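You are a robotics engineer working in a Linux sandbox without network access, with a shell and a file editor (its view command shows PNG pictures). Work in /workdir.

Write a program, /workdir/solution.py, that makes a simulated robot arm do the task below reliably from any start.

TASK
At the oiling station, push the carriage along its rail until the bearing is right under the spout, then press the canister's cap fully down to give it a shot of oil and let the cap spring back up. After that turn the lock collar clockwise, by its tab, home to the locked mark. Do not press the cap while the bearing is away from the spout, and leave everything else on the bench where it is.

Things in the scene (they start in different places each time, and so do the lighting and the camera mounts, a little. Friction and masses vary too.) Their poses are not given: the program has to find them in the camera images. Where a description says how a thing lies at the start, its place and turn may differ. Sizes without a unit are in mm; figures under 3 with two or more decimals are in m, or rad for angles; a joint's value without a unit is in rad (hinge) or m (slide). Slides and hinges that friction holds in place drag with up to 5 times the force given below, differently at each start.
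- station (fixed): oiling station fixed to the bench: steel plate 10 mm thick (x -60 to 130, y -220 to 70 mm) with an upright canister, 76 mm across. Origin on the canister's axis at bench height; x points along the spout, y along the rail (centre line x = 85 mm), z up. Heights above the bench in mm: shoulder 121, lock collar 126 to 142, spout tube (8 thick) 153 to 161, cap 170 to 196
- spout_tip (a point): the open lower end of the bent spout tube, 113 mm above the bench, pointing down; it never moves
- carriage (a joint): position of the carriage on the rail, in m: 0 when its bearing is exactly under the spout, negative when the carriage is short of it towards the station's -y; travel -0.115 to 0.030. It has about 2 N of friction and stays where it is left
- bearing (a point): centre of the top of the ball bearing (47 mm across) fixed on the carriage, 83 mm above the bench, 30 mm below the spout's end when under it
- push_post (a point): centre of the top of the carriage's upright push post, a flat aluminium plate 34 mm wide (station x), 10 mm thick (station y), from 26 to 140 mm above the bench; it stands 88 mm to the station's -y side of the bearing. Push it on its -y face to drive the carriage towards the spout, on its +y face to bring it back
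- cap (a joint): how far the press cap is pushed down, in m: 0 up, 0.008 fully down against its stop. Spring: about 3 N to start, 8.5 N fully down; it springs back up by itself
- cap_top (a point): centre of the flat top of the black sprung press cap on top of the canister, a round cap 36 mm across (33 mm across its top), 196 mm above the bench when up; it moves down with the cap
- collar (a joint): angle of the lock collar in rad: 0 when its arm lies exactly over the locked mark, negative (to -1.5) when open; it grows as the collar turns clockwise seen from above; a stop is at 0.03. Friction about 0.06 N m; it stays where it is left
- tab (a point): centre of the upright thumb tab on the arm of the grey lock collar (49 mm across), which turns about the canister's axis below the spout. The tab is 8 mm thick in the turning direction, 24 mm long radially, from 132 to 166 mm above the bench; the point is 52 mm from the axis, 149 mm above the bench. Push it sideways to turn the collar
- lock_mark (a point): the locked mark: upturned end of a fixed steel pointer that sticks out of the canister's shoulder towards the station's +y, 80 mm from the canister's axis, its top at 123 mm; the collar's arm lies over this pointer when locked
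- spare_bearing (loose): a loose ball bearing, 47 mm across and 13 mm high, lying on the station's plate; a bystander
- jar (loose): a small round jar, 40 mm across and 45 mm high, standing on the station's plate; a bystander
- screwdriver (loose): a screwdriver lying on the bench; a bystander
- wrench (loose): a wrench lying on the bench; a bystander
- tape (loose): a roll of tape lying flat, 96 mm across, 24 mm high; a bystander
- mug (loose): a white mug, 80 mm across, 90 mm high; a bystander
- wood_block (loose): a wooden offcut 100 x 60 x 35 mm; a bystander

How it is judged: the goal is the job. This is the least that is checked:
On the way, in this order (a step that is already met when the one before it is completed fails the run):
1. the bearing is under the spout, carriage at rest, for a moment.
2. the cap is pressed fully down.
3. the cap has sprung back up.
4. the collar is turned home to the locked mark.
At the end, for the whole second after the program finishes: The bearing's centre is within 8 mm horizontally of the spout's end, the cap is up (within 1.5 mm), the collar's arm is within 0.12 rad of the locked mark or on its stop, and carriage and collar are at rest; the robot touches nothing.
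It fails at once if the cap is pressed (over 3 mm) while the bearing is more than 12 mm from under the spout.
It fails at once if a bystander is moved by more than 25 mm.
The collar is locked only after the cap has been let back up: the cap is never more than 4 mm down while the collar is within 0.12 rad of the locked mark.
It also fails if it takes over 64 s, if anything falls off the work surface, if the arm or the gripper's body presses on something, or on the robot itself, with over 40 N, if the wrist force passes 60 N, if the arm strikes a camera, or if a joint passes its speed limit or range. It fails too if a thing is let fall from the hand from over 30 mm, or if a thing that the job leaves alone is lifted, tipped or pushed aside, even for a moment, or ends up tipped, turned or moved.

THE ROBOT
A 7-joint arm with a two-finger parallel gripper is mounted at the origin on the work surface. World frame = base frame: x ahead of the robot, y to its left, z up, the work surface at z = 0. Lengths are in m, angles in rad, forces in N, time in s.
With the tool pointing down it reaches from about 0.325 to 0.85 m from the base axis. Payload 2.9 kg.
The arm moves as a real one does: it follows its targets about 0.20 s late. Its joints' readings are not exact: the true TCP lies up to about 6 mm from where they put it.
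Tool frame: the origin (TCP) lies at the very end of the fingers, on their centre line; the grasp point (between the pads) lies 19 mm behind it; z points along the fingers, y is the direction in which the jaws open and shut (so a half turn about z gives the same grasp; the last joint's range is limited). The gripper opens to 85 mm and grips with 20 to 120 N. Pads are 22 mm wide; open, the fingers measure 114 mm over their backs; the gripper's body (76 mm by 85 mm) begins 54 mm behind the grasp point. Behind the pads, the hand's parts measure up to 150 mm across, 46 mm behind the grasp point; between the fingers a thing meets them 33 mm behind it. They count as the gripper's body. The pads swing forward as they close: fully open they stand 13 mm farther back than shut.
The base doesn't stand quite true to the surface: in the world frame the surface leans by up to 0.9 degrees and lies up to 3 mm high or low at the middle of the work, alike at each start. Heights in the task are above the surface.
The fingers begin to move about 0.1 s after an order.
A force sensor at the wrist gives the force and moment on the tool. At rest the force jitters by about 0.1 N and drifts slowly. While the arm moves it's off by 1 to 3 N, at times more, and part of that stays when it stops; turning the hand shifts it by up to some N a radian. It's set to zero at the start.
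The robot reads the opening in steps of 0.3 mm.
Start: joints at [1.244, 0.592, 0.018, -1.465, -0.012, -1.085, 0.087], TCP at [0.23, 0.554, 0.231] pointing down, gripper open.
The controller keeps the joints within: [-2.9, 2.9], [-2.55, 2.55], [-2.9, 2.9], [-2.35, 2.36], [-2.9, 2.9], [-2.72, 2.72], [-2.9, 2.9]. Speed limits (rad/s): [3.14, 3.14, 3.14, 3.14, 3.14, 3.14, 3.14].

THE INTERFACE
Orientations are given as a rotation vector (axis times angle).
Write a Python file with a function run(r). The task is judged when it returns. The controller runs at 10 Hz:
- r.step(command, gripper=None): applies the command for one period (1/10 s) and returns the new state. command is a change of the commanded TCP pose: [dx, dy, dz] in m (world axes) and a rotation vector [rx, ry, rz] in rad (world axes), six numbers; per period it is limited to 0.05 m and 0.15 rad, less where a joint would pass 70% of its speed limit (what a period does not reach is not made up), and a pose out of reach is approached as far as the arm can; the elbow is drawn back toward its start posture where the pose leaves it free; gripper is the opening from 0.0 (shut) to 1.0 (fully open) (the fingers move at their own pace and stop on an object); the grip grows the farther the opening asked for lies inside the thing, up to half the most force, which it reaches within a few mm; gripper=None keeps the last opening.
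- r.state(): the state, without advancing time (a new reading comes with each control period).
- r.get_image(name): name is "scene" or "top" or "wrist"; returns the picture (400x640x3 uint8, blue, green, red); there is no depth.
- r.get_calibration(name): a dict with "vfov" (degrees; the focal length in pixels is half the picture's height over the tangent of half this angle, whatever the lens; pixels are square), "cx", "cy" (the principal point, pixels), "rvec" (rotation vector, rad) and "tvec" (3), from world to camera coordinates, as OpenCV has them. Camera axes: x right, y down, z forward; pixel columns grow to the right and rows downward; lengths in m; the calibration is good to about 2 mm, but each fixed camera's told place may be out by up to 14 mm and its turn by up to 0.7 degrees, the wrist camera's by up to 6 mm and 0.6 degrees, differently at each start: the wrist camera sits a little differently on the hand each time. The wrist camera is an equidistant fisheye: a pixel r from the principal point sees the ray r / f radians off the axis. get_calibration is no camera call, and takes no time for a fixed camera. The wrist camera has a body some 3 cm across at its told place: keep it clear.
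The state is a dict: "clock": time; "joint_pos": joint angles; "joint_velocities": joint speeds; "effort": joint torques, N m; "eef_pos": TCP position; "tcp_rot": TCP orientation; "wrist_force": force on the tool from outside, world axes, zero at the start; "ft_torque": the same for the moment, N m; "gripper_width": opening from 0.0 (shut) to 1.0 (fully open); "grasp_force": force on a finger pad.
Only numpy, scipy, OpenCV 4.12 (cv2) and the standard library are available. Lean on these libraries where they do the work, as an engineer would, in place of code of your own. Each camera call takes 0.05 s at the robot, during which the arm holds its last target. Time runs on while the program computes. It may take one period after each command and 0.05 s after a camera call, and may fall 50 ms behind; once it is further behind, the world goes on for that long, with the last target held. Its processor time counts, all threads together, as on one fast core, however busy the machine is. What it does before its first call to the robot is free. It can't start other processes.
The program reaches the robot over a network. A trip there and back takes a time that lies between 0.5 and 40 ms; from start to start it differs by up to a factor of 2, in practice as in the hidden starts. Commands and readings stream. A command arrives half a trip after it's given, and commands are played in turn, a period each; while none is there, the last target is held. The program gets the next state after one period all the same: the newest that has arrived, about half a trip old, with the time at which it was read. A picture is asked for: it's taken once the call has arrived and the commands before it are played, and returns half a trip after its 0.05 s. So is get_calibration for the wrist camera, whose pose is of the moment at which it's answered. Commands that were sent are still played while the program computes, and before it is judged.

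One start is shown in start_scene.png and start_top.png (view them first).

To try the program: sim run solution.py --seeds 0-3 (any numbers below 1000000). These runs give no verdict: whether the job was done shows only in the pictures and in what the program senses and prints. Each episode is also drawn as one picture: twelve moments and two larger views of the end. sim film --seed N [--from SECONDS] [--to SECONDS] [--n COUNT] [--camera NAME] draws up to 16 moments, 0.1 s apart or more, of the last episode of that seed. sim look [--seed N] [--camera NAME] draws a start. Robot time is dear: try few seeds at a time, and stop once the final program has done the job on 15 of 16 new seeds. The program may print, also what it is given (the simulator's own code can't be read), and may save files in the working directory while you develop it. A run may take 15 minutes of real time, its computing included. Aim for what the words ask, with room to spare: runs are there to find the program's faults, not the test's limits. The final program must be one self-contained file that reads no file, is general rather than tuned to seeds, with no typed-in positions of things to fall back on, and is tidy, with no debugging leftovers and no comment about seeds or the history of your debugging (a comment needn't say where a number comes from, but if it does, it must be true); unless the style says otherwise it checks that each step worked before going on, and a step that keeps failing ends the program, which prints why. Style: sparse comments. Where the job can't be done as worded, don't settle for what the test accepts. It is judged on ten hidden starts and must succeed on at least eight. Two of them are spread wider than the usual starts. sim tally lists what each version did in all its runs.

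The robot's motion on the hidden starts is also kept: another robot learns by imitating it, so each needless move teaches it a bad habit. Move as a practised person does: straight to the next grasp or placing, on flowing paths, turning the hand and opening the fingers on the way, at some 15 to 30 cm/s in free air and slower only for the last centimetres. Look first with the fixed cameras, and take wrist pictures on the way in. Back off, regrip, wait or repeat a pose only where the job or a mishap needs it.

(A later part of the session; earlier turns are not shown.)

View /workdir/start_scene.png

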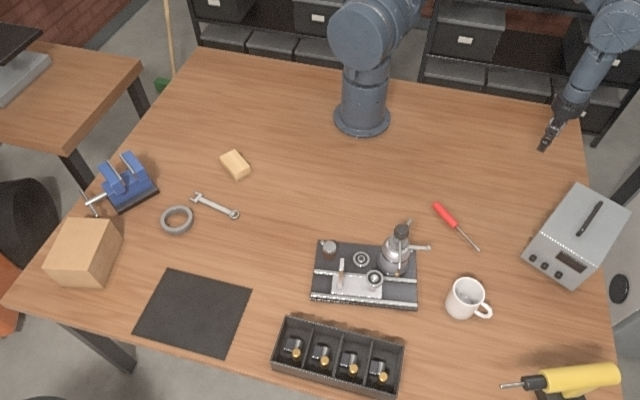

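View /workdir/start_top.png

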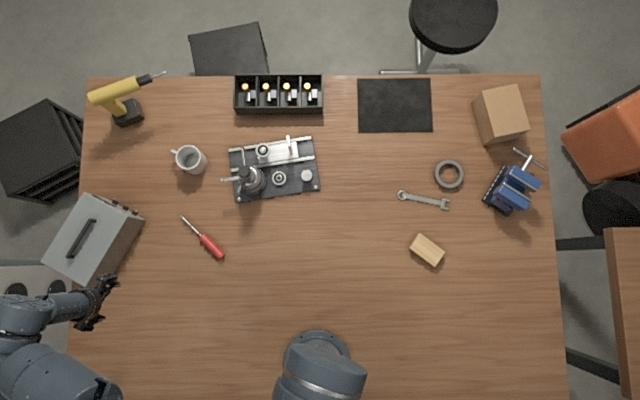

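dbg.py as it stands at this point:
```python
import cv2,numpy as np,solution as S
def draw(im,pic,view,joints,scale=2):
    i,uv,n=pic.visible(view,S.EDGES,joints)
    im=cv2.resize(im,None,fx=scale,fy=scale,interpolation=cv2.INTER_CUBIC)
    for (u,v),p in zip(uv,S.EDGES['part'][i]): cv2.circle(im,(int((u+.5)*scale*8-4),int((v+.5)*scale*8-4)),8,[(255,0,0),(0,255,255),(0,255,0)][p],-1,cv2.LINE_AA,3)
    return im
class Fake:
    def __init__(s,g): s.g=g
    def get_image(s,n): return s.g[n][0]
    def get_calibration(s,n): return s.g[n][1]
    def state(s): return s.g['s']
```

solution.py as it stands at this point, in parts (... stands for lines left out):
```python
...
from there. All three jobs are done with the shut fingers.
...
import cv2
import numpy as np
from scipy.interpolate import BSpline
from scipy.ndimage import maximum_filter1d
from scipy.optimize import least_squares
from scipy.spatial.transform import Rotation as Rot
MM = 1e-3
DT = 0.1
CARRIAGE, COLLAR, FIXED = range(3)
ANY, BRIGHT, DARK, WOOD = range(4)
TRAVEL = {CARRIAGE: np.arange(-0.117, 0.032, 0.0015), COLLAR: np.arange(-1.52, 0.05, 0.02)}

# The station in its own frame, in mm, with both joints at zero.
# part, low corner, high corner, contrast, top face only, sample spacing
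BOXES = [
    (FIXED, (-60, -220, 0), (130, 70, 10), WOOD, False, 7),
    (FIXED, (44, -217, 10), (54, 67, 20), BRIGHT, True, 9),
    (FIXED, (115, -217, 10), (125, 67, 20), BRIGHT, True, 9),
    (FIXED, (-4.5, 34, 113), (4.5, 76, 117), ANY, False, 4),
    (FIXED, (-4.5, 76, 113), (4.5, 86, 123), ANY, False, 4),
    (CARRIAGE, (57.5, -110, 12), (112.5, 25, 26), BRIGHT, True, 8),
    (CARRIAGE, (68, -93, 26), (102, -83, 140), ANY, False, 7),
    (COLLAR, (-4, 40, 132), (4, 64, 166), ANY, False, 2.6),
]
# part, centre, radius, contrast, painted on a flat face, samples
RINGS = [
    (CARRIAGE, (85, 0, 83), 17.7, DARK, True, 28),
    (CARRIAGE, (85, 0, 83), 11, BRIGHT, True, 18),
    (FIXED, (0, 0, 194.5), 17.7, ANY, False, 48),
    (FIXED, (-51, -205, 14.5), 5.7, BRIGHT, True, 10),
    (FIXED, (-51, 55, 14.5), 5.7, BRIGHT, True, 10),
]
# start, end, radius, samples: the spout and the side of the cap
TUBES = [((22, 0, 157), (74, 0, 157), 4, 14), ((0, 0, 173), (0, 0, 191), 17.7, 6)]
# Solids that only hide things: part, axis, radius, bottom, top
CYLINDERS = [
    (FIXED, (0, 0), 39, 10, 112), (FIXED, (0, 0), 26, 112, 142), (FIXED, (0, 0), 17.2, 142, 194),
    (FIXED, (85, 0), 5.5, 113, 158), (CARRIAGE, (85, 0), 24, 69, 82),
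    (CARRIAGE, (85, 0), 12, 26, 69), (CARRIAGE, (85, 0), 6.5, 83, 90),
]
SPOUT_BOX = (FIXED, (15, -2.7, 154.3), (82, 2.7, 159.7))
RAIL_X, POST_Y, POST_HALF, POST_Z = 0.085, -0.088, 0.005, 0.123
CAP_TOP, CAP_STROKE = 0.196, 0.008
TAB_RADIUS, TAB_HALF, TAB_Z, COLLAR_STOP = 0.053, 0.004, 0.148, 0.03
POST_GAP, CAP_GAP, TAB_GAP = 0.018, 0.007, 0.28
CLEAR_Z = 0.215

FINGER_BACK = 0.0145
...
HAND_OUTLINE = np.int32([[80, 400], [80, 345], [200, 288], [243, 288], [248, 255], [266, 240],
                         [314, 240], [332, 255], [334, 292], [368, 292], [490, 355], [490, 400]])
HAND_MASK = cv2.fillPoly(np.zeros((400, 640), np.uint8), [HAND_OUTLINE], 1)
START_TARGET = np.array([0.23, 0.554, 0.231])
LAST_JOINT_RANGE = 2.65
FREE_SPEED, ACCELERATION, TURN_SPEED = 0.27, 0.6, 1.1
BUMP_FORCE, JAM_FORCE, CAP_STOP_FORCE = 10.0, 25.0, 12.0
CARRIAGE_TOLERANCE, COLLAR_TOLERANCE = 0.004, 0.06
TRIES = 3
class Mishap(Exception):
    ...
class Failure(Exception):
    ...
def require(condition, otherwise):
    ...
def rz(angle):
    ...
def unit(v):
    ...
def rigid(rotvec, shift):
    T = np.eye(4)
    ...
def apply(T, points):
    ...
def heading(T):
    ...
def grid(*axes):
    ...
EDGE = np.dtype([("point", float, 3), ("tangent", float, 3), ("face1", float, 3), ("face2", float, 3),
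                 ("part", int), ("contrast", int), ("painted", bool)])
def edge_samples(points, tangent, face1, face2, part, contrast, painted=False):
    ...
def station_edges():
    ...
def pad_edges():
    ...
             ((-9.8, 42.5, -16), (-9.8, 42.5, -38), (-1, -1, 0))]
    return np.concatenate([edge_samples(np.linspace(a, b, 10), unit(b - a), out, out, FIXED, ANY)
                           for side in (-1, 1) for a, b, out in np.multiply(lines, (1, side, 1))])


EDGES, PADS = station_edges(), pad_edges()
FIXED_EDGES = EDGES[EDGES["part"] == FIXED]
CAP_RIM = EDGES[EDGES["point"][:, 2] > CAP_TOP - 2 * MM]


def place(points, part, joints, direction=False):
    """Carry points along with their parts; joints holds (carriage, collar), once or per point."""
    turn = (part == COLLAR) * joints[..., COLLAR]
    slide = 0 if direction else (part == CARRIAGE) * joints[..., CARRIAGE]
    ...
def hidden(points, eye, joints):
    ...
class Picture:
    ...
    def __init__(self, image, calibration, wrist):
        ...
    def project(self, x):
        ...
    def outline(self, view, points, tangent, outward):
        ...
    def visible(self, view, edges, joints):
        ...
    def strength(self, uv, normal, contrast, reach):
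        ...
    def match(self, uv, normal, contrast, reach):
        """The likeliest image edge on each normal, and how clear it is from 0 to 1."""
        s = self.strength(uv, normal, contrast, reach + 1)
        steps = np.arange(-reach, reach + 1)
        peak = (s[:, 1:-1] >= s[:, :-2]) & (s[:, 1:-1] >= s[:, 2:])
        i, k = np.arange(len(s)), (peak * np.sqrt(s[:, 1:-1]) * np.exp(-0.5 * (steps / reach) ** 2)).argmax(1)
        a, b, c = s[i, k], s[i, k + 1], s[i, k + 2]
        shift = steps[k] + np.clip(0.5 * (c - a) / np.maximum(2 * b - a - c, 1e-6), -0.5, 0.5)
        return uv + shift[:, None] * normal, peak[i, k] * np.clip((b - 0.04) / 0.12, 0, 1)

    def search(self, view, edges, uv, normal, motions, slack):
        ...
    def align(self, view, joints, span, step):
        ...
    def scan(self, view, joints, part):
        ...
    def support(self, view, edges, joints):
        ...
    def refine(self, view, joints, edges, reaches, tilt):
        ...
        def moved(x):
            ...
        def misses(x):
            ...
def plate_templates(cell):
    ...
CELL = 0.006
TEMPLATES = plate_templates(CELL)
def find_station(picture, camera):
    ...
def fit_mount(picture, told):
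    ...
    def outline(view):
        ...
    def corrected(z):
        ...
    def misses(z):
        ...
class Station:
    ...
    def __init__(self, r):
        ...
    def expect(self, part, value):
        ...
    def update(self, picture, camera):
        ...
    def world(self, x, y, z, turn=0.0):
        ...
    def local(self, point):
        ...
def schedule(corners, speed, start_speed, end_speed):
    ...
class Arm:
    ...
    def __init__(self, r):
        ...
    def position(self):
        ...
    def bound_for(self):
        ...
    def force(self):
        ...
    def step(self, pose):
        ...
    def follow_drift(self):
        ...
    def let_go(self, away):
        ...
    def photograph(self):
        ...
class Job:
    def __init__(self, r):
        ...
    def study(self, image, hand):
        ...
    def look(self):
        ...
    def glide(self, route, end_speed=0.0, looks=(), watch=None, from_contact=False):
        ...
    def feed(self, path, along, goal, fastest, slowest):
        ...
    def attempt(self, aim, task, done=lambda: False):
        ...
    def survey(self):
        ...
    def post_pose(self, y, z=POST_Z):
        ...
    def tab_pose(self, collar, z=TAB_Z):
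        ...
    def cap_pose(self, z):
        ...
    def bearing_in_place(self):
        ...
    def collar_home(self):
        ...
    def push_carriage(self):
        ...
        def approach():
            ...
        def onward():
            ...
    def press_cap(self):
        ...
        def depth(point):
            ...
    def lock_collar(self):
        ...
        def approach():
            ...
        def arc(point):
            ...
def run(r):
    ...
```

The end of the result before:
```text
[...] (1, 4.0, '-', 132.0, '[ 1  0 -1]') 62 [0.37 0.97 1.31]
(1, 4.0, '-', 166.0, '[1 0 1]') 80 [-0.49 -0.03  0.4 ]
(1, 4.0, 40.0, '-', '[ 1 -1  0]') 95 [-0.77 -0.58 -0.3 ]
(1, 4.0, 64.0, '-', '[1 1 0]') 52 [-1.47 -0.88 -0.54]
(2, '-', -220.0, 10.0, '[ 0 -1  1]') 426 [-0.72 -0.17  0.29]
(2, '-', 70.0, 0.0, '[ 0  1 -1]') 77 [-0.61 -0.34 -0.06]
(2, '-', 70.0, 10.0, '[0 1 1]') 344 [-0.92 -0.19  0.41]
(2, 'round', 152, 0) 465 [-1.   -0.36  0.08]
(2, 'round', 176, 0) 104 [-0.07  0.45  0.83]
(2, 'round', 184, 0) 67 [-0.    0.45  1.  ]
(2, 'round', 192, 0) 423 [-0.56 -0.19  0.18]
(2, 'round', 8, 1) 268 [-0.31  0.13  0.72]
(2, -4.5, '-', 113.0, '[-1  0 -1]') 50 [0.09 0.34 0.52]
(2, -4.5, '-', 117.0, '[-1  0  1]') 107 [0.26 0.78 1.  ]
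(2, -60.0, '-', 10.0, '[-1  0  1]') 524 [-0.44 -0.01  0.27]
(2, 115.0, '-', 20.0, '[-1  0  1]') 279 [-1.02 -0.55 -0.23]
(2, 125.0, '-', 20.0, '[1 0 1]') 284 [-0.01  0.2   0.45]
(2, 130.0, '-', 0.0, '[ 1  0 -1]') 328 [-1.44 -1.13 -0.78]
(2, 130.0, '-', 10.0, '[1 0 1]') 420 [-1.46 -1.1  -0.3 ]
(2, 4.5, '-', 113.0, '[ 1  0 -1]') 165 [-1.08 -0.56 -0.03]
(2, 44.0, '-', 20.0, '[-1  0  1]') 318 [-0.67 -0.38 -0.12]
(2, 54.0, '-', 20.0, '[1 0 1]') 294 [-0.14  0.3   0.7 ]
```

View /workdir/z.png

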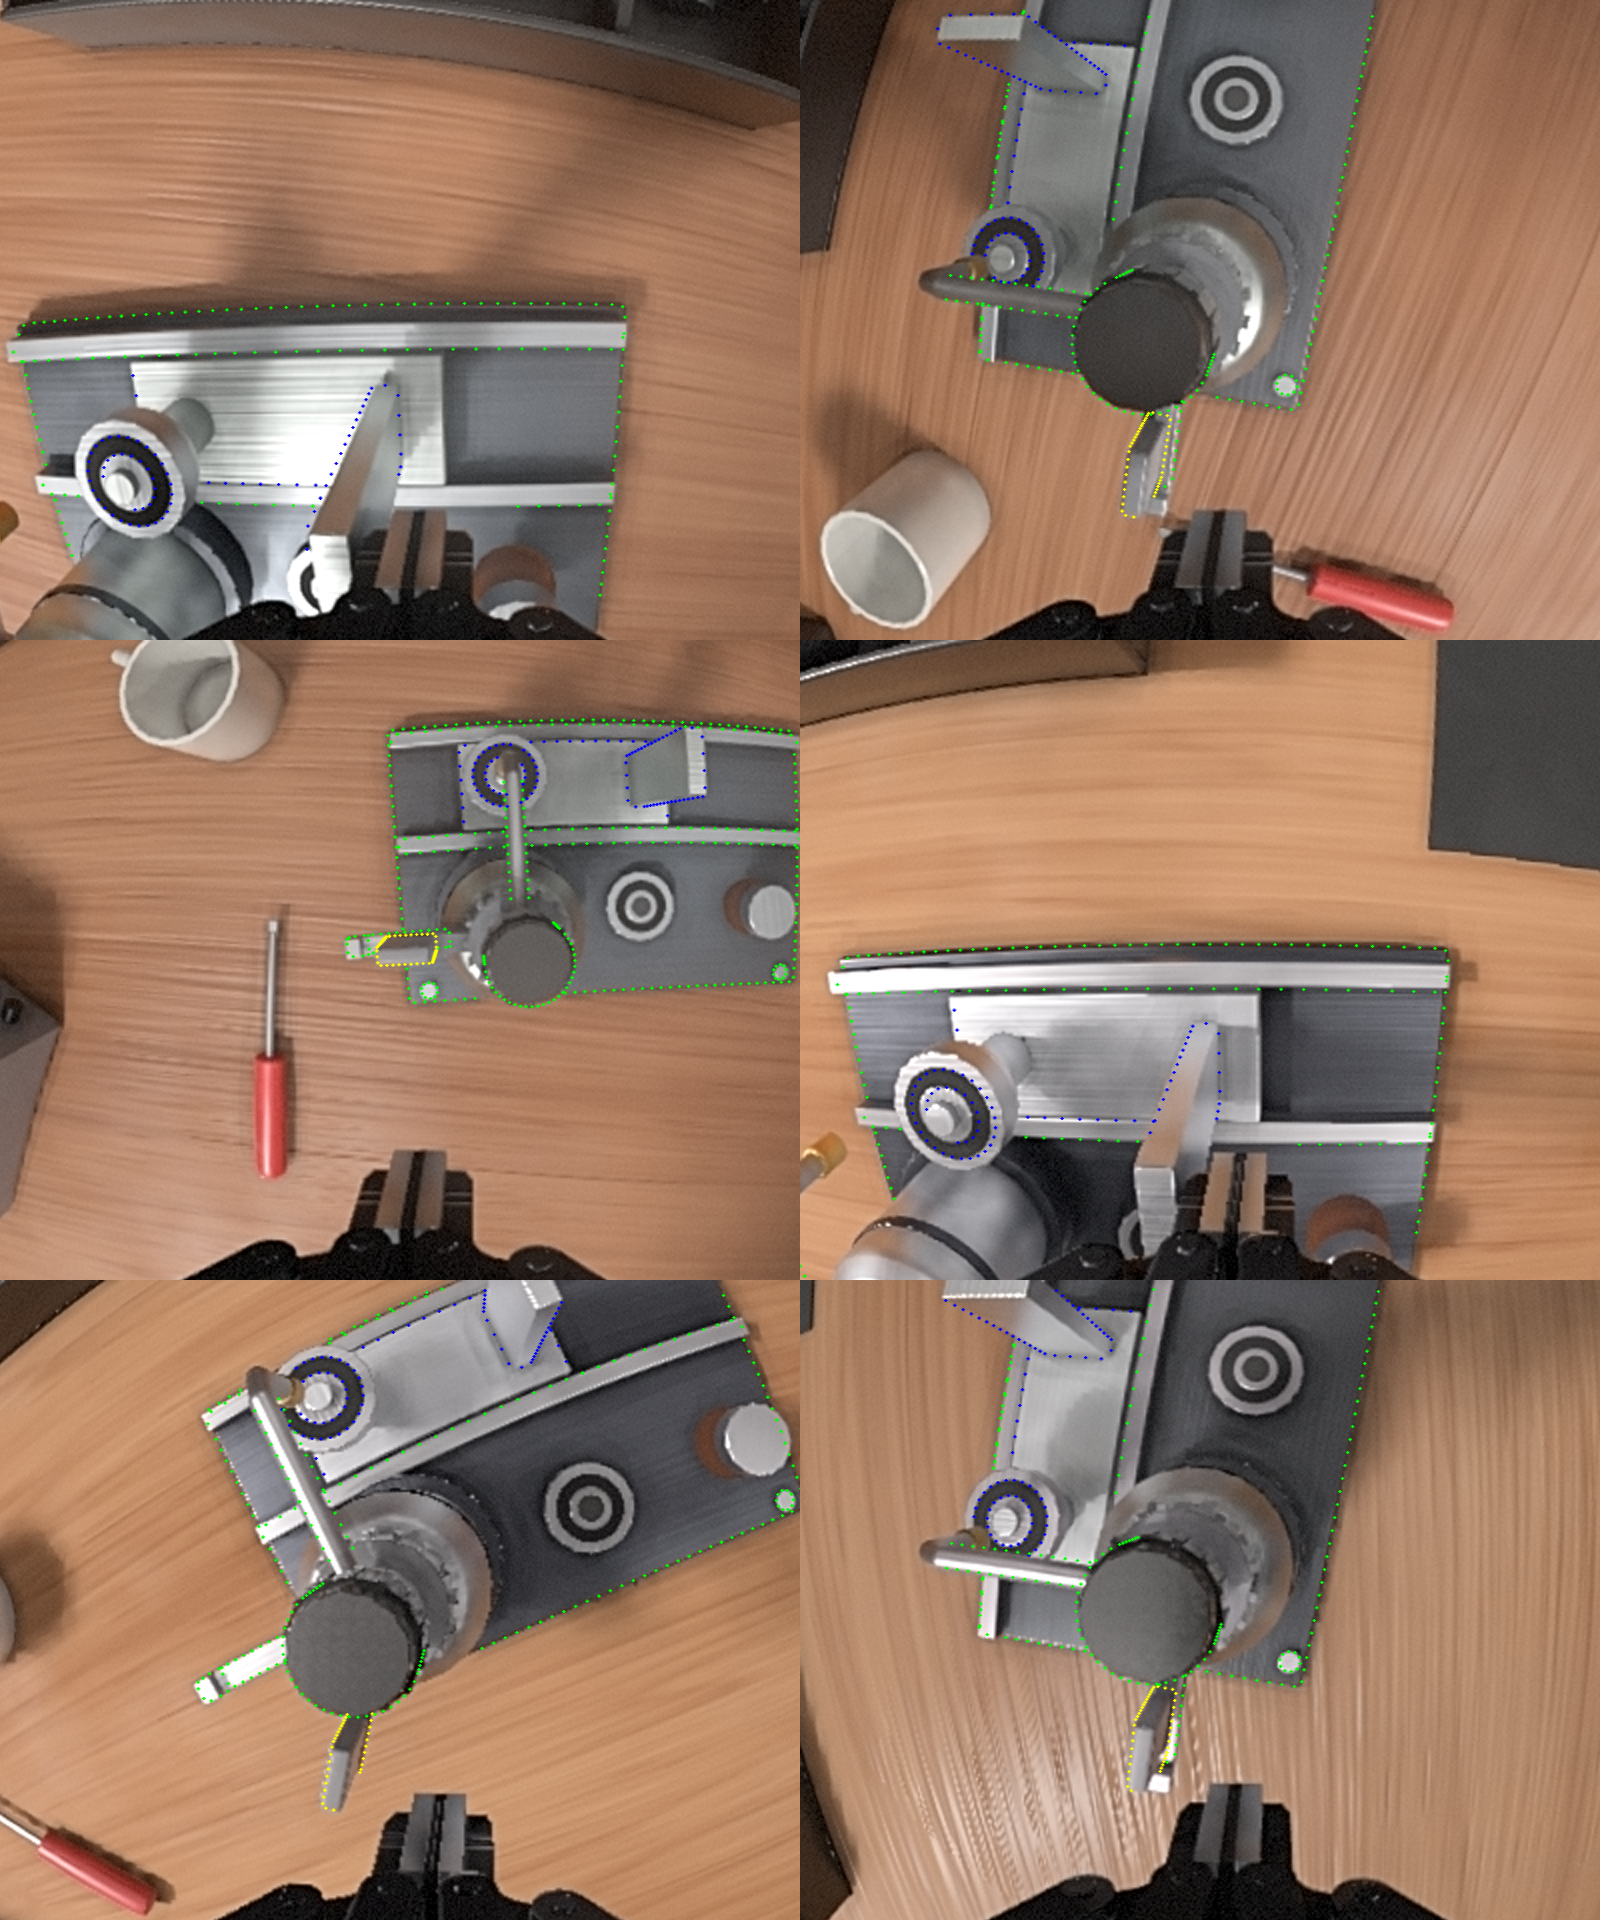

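```bash
cd /workdir; cat > ba.py <<'E'
from dbg import *
import pickle,sys,copy
from scipy.optimize import least_squares
from scipy.sparse import lil_matrix
np.set_printoptions(precision=2,suppress=True,linewidth=170)
V=[]
for f in sys.argv[1:]:
    d=pickle.load(open('d/r_%s.pkl'%f,'rb'))
    st=S.Station(Fake(dict(top=([i for n,i in d['imgs'] if n=='top'][0],d['cal']['top']))))
    for k,x in enumerate(d['fits'][:7]):
        pic=S.Picture(d['imgs'][x['k']][1],d['cal']['wrist'],True)
        if k==3: st.expect(0,-.03)
        if k==4: st.expect(0,0)
        if k==6: st.expect(1,.03)
        st.update(pic,x['camera']);j=st.joints.copy()
        if not st.seen[0]: j[0]=S.TRAVEL[0][pic.scan(x['camera']@st.pose,j,0).argmax()]
        V.append([pic,x['camera']@st.pose,j,(f,0 if k<3 else 1 if k==3 else 2)])
E=pickle.load(open('d/e00.pkl','rb'))
g=dict(top=E['top'],wrist=E['w0'][:2],s=E['w0'][2]);st=S.Station(Fake(g));a=S.Arm(Fake(g))
for p in E['pics']:
    s=p['s'][1];pic=S.Picture(p['im'],p['c0'],True);cam=a.mount@np.linalg.inv(S.rigid(s['tcp_rot'],s['eef_pos']))
    st.update(pic,cam);V.append([pic,cam@st.pose,st.joints.copy(),('e',0)])
keys=sorted(set(v[3] for v in V))
ED=S.EDGES;P=ED['point']*1e3;part=ED['part']
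eq=lambda a,b:np.abs(a-b)<1e-6
ax=np.eye(3)
def D(mask,v): return mask[:,None]*v*1e-3
rail=eq(P[:,2],20)&(part==2);car=eq(P[:,2],26)&(ED['contrast']==1);bolt=eq(P[:,2],14.5);ring=eq(P[:,2],83)&ED['painted'];cap=eq(P[:,2],194.5);ptr=(part==2)&(P[:,2]>=113)&(P[:,2]<=123)
tube=(part==2)&(P[:,2]>150)&(P[:,2]<162);side=(P[:,2]>172)&(P[:,2]<192);out=S.unit(ED['face1']+ED['face2'])
dims={'r44':D(rail&eq(P[:,0],44),ax[0]),'r54':D(rail&eq(P[:,0],54),ax[0]),'r115':D(rail&eq(P[:,0],115),ax[0]),'r125':D(rail&eq(P[:,0],125),ax[0]),'railz':D(rail,ax[2]),
'cx':D(car&eq(abs(P[:,0]-85),27.5),out*[1,0,0]*2**.5),'cy0':D(car&eq(P[:,1],-110),ax[1]),'cy1':D(car&eq(P[:,1],25),ax[1]),
'boltx':D(bolt,ax[0]),'bolty':D(bolt,np.sign(P[:,1:2])*ax[1]),'boltz':D(bolt,ax[2]),'boltr':D(bolt,out),'ro':D(ring&(ED['contrast']==2),out),'ri':D(ring&(ED['contrast']==1),out),'ringz':D(ring,ax[2]),
'capr':D(cap,ED['face1']),'capz':D(cap,ax[2]),'sider':D(side,out),'tuber':D(tube,out),'tubez':D(tube,ax[2]),'ptrw':D(ptr&eq(abs(P[:,0]),4.5),np.sign(P[:,:1])*ax[0]),'ptr113':D(ptr&eq(P[:,2],113),ax[2]),'ptr117':D(ptr&eq(P[:,2],117),ax[2]),'ptrend':D(ptr&eq(P[:,1],86),ax[1]),
'pl130':D(eq(P[:,0],130),ax[0]),'plz0':D(eq(P[:,2],0),ax[2]),'postw':D((part==0)&(ED['contrast']==0)&eq(abs(P[:,0]-85),17),np.sign(P[:,:1]-85)*ax[0])}
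names=list(dims)+['f%','cx','cy','k1%','woodpx','anypx'];DM=np.stack(list(dims.values()));ng=len(names);nk=len(keys)
x=np.zeros(ng+nk+7*len(V))
for v in V: x[ng+keys.index(v[3])]=v[2][0]*1e3
def model(x,n,idx):
    pic,view,j,key=V[n];y=x[ng+nk+7*n:][:7];f,cx,cy,k1=x[ng-6:ng-2]
    X=S.apply(view@S.rigid(y[:3]*.01,y[3:6]*1e-3),S.place(ED['point'][idx]+np.tensordot(x[:len(dims)],DM[:,idx],1),part[idx],np.array([x[ng+keys.index(key)]*1e-3,j[1]+y[6]*.02])))
    r=(pic.project(X)-pic.centre);return pic.centre+[cx,cy]+r*(1+f/100+k1/100*(r**2).sum(1,keepdims=True)/310**2)
for reach in (4,3,2,2):
    M=[]
    for n,(pic,view,j,key) in enumerate(V):
        i,uv,nr=pic.visible(view,ED,j);m,w=pic.match(model(x,n,i),nr,ED['contrast'][i],reach);M.append((i,nr,m,w))
    def res(x): return np.concatenate([(((model(x,n,i)-m)*nr).sum(1)+x[ng-2]*(ED['contrast'][i]==3)+x[ng-1]*(ED['contrast'][i]==0))*w for n,(i,nr,m,w) in enumerate(M)]+[x[:ng]*.1,x[ng+nk:]*.02])
    for it in range(3):
        r0=res(x);rows=np.concatenate([np.full(len(m[0]),n) for n,m in enumerate(M)]);J=np.zeros((len(r0),len(x)))
        for c in range(ng+nk):
            y=x.copy();y[c]+=1e-3;J[:,c]=(res(y)-r0)*1e3
        for c in range(7):
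            y=x.copy();y[ng+nk+c::7]+=1e-3;J[np.arange(len(rows)),ng+nk+7*rows+c]=((res(y)-r0)*1e3)[:len(rows)]
        J[len(rows)+ng:,ng+nk:]=.02*np.eye(7*len(V))
        w=1/(1+(r0/(reach*.3))**2);x=x-np.linalg.solve(J.T@(J*w[:,None]),J.T@(r0*w))
    print(reach,np.median(abs(r0)),np.mean(abs(r0)<.7))
print({k:round(float(v),2) for k,v in zip(names,x)});print(keys,x[ng:ng+nk])
E
time python3 ba.py 3020 5234 5964
```

```text
4 0.31561195144342236 0.7741935483870968
3 0.269215486252129 0.8015640273704789
2 0.2409647546400401 0.8241973080682758
2 0.23741884560219795 0.8275058275058275
{'r44': 1.06, 'r54': 0.61, 'r115': 0.23, 'r125': -0.27, 'railz': 1.42, 'cx': 0.13, 'cy0': 0.53, 'cy1': 0.3, 'boltx': 1.18, 'bolty': -0.28, 'boltz': -0.91, 'boltr': 0.13, 'ro': 0.04, 'ri': -0.03, 'ringz': 0.51, 'capr': 0.2, 'capz': -2.02, 'sider': 1.07, 'tuber': -0.24, 'tubez': -0.49, 'ptrw': 0.66, 'ptr113': 2.46, 'ptr117': 0.22, 'ptrend': -0.07, 'pl130': 0.2, 'plz0': 7.5, 'postw': -0.16, 'f%': 0.67, 'cy': 2.06, 'k1%': 0.05, 'woodpx': -1.09, 'anypx': -0.3}
[('3020', 0), ('3020', 1), ('3020', 2), ('5234', 0), ('5234', 1), ('5234', 2), ('5964', 0), ('5964', 1), ('5964', 2), ('e', 0)] [-82.74 -34.67  -1.72 -67.68 -28.19  -4.57 -94.84 -25.18  -5.76 -82.86]

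real	0m17.645s
user	0m25.066s
sys	0m0.516s
```

```bash
cd /workdir; python3 - <<'E'
s=open('solution.py').read()
s=s.replace("(130, 70, 10), WOOD, False, 7)","(130, 70, 10), WOOD, True, 6)")
s=s.replace('''        return uv + shift[:, None] * normal,''','''        shift += contrast == WOOD  # the bench's colour bleeds about a pixel into the dark plate
        return uv + shift[:, None] * normal,''')
open('solution.py','w').write(s)
s=open('ba.py').read()
s=s.replace("'cx':D(car","'carw':D(car").replace("[x[:ng]*.1,","[x[:ng]*PW,").replace("x=np.zeros(ng+nk","PW=np.full(ng,.2);PW[-6:-2]=float(__import__('os').environ['LW'])\nx=np.zeros(ng+nk").replace("w=1/(1+(r0/(reach*.3))**2);","w=1/(1+(r0/(reach*.3))**2);w[len(rows):]=1;")
open('ba.py','w').write(s)
E
LW=.1 python3 ba.py 3020 5234 5964;LW=1000 python3 ba.py 3020 5234 5964
```

```text
4 0.2885832438417063 0.7956771886176334
3 0.2606552775995198 0.8109158762245374
2 0.2320161392244975 0.8354843725703623
2 0.2270468425440925 0.8382055667858809
{'r44': 1.01, 'r54': 0.62, 'r115': 0.11, 'r125': -0.21, 'railz': 1.39, 'carw': -0.36, 'cy0': 0.45, 'cy1': 0.41, 'boltx': 1.21, 'bolty': -0.3, 'boltz': -0.45, 'boltr': 0.12, 'ro': 0.03, 'ri': -0.02, 'ringz': 0.53, 'capr': 0.18, 'capz': -1.88, 'sider': 1.01, 'tuber': -0.17, 'tubez': -0.05, 'ptrw': 0.64, 'ptr113': 2.32, 'ptr117': 0.29, 'ptrend': 0.0, 'pl130': 0.26, 'plz0': 0.0, 'postw': -0.12, 'f%': 0.48, 'cx': 0.93, 'cy': 2.44, 'k1%': 0.04, 'woodpx': -0.02, 'anypx': -0.31}
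[('3020', 0), ('3020', 1), ('3020', 2), ('5234', 0), ('5234', 1), ('5234', 2), ('5964', 0), ('5964', 1), ('5964', 2), ('e', 0)] [-82.7  -35.06  -1.59 -67.39 -30.92  -4.45 -94.66 -27.59  -5.63 -82.86]
4 0.28884402748501625 0.7935779816513762
3 0.2591729973757491 0.8106826310060644
2 0.23149393688400013 0.8350178821334162
2 0.22731877596184513 0.8364173534442544
{'r44': 1.02, 'r54': 0.56, 'r115': 0.14, 'r125': -0.21, 'railz': 1.44, 'carw': -0.37, 'cy0': 0.36, 'cy1': 0.36, 'boltx': 1.06, 'bolty': -0.16, 'boltz': -0.49, 'boltr': 0.13, 'ro': 0.04, 'ri': -0.02, 'ringz': 0.31, 'capr': 0.13, 'capz': -2.29, 'sider': 0.98, 'tuber': -0.19, 'tubez': -0.28, 'ptrw': 0.62, 'ptr113': 2.5, 'ptr117': 0.43, 'ptrend': 0.06, 'pl130': 0.15, 'plz0': 0.0, 'postw': -0.12, 'f%': 0.0, 'cx': 0.0, 'cy': 0.0, 'k1%': 0.0, 'woodpx': 0.07, 'anypx': -0.3}
[('3020', 0), ('3020', 1), ('3020', 2), ('5234', 0), ('5234', 1), ('5234', 2), ('5964', 0), ('5964', 1), ('5964', 2), ('e', 0)] [-82.72 -35.04  -1.45 -67.38 -30.91  -4.39 -94.71 -27.54  -5.53 -82.82]
```

```bash
cd /workdir; python3 - <<'E'
s=open('solution.py').read()
def rep(a,b):
    global s
    assert s.count(a)==1,(s.count(a),a)
    s=s.replace(a,b)
rep("(44, -217, 10), (54, 67, 20)","(45, -217, 10), (54.7, 67, 21.5)")
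rep("(115, -217, 10), (125, 67, 20)","(115.2, -217, 10), (124.8, 67, 21.5)")
rep("(-4.5, 34, 113), (4.5, 76, 117)","(-5, 34, 115), (5, 76, 117.5)")
rep("(-4.5, 76, 113), (4.5, 86, 123)","(-5, 76, 115), (5, 86, 123)")
rep("(57.5, -110, 12), (112.5, 25, 26)","(57.8, -109.7, 12), (112.2, 25.3, 26)")
rep("(0, 0, 194.5), 17.7","(0, 0, 192.5), 17.7")
rep("(-51, -205, 14.5)","(-50, -205, 14)");rep("(-51, 55, 14.5)","(-50, 55, 14)")
rep("(74, 0, 157), 4, 14), ((0, 0, 173), (0, 0, 191), 17.7, 6)","(74, 0, 157), 3.7, 14), ((0, 0, 173), (0, 0, 190), 18.4, 6)")
rep("(15, -2.7, 154.3), (82, 2.7, 159.7)","(15, -2.5, 154.5), (82, 2.5, 159.5)")
rep("17.2, 142, 194)","17.2, 142, 192)")
rep("CAP_TOP - 2 * MM]","CAP_TOP - 5 * MM]")
open('solution.py','w').write(s)
E
OMP_NUM_THREADS=1 python3 rp.py 3020 5234 5964; cat solution.py rec_tail.py > dev.py; sim run dev.py --seeds 4-7
```

```text
3020 0 [0.1 2.7 1.0] [166.0  -5.1  10.9] [ -83.3 -105.7] TTTT [81 70 83] [ 94  50 268] [1.2 0.1] 0.085
3020 1 [ 1.0 -0.3 -0.0] [164.7   1.3   9.3] [ -82.9 -106.4] TTTT [95 84 91] [101  50 316] [4.5 0.5] 0.058
3020 2 [ 0.0 -0.0 -0.0] [168.7   1.6   9.6] [ -82.3 -104.5] TTTT [83 70 90] [106  30 232] [6.9 1.4] 0.068
3020 3 [-1.1  2.4  0.8] [166.3   0.7   9.9] [ -34.8 -104.5] TTTF [97  0 92] [ 76   0 136] [6.9 1.4] 0.069
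3020 4 [-1.1  2.5  0.6] [167.1   0.0  11.2] [  -1.3 -104.5] TTTF [93  0 94] [ 91   0 175] [6.9 1.4] 0.082
3020 5 [-0.6  2.2 -1.2] [166.4  -0.9  11.1] [  -1.5 -108.8] TTTT [76 79 90] [ 78  43 239] [9.5 0.8] 0.066
3020 6 [-0.5  1.8  1.3] [169.4  -3.2  10.5] [-1.2  1.5] TTTT [79 57 86] [ 89  42 171] [1.7 0.6] 0.064
3020 7 [-0.7  2.7 -0.8] [167.7  -1.7  10.5] [-1.5  1.5] TTFT [78 42 88] [ 97  50 353] [ 2.7 -0.8] 0.077
3020 8 [-0.6  2.4 -0.6] [168.2  -1.3  10.8] [-1.4  3.7] TTTT [80 66 89] [ 88  50 353] [ 3.5 -2.7] 0.106
5234 0 [ 1.6 -4.4 -0.5] [30.2 -9.3 15.5] [-66.9 -81.8] TTTT [89 66 86] [ 95  50 277] [2.2 0.4] 0.081
5234 1 [ 1.6 -2.5 -1.5] [31.9 -0.7  9.7] [-67.7 -85.8] TTTT [88 68 86] [100  50 324] [ 4.7 -0.4] 0.056
5234 2 [ 0.0 -0.0  0.0] [36.4 -1.5  8.5] [-66.5 -85.8] TTTT [82 68 86] [106  16 232] [ 5.0 -1.0] 0.06
5234 3 [-0.9  1.3  0.4] [35.4 -2.6  8.9] [-30.5 -85.8] TTTF [82  0 85] [ 76   0 134] [ 5.0 -0.5] 0.063
5234 4 [-0.3  2.7  2.2] [30.4 -3.6  8.2] [ -4.1 -85.8] TTTF [80  0 94] [ 87   0 142] [ 5.0 -0.5] 0.068
5234 5 [-0.4  0.8 -0.7] [35.9 -2.4  9.8] [ -4.2 -89.0] TTTT [91 87 92] [ 81  31 235] [ 7.0 -0.4] 0.053
5234 6 [-0.2  0.7 -0.1] [32.7 -5.1 11.5] [-4.2  1.1] TTTT [86 94 92] [ 88  35 168] [3.2 0.6] 0.07
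5964 0 [ 0.6  0.5 -0.4] [-240.8    0.7   15.8] [ -94.4 -102.8] TTTT [84 70 77] [ 96  50 252] [ 2.0 -0.1] 0.103
5964 1 [ 1.4 -1.0 -0.6] [-244.4    2.5   15.6] [ -94.9 -104.2] TTTT [80 78 89] [100  50 328] [5.2 0.7] 0.079
5964 2 [-0.0  0.0  0.0] [-241.7    3.1   14.0] [ -94.2 -106.3] TTTT [89 62 90] [106  32 281] [7.6 1.1] 0.078
5964 3 [-0.8  0.8  1.4] [-241.3    2.6   14.8] [ -27.2 -106.3] TTTF [84  0 89] [ 79   0 129] [7.6 1.1] 0.086
5964 4 [-0.7  1.3  1.0] [-240.4    1.8   13.4] [  -5.3 -106.3] TTTF [82  0 84] [ 91   0 164] [7.6 1.1] 0.056
5964 5 [-0.4  1.2 -1.7] [-242.0    0.6   15.1] [  -5.5 -106.3] TTTT [79 45 93] [ 83  48 239] [9.9 1.0] 0.048
5964 6 [0.8 0.8 1.2] [-241.4   -3.6   15.6] [-5.4  0.4] TTTT [85 73 89] [ 83  41 171] [2.4 1.0] 0.048
seed 4: ran (15.11 s)
  peaks (forces smoothed over 0.04 s; joint_speed as a share of its limit): {'wrist_N': 21.82, 'joint_speed': 0.38}
  printed:
    While trying to lock the collar: the collar is not seen at the mark
    Done: bearing +0.6 mm from the spout, collar at +0.037 rad
    rec /workdir/d/r_5671.pkl
seed 5: ran (14.09 s)
  peaks (forces smoothed over 0.04 s; joint_speed as a share of its limit): {'wrist_N': 24.82, 'joint_speed': 0.4}
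  printed:
    Done: bearing +0.7 mm from the spout, collar at +0.007 rad
    rec /workdir/d/r_0514.pkl
seed 6: ran (12.96 s)
  peaks (forces smoothed over 0.04 s; joint_speed as a share of its limit): {'wrist_N': 37.16, 'joint_speed': 0.37}
  printed:
    Done: bearing +1.9 mm from the spout, collar at +0.023 rad
    rec /workdir/d/r_0832.pkl
seed 7: ran (13.24 s)
  peaks (forces smoothed over 0.04 s; joint_speed as a share of its limit): {'wrist_N': 33.47, 'joint_speed': 0.37}
  printed:
    Done: bearing +3.1 mm from the spout, collar at +0.026 rad
    rec /workdir/d/r_4442.pkl
seed 4 drawn, picture: /workdir/pics/film_21_4.png
seed 5 drawn, picture: /workdir/pics/film_21_5.png
seed 6 drawn, picture: /workdir/pics/film_21_6.png
seed 7 drawn, picture: /workdir/pics/film_21_7.png
4 run
```

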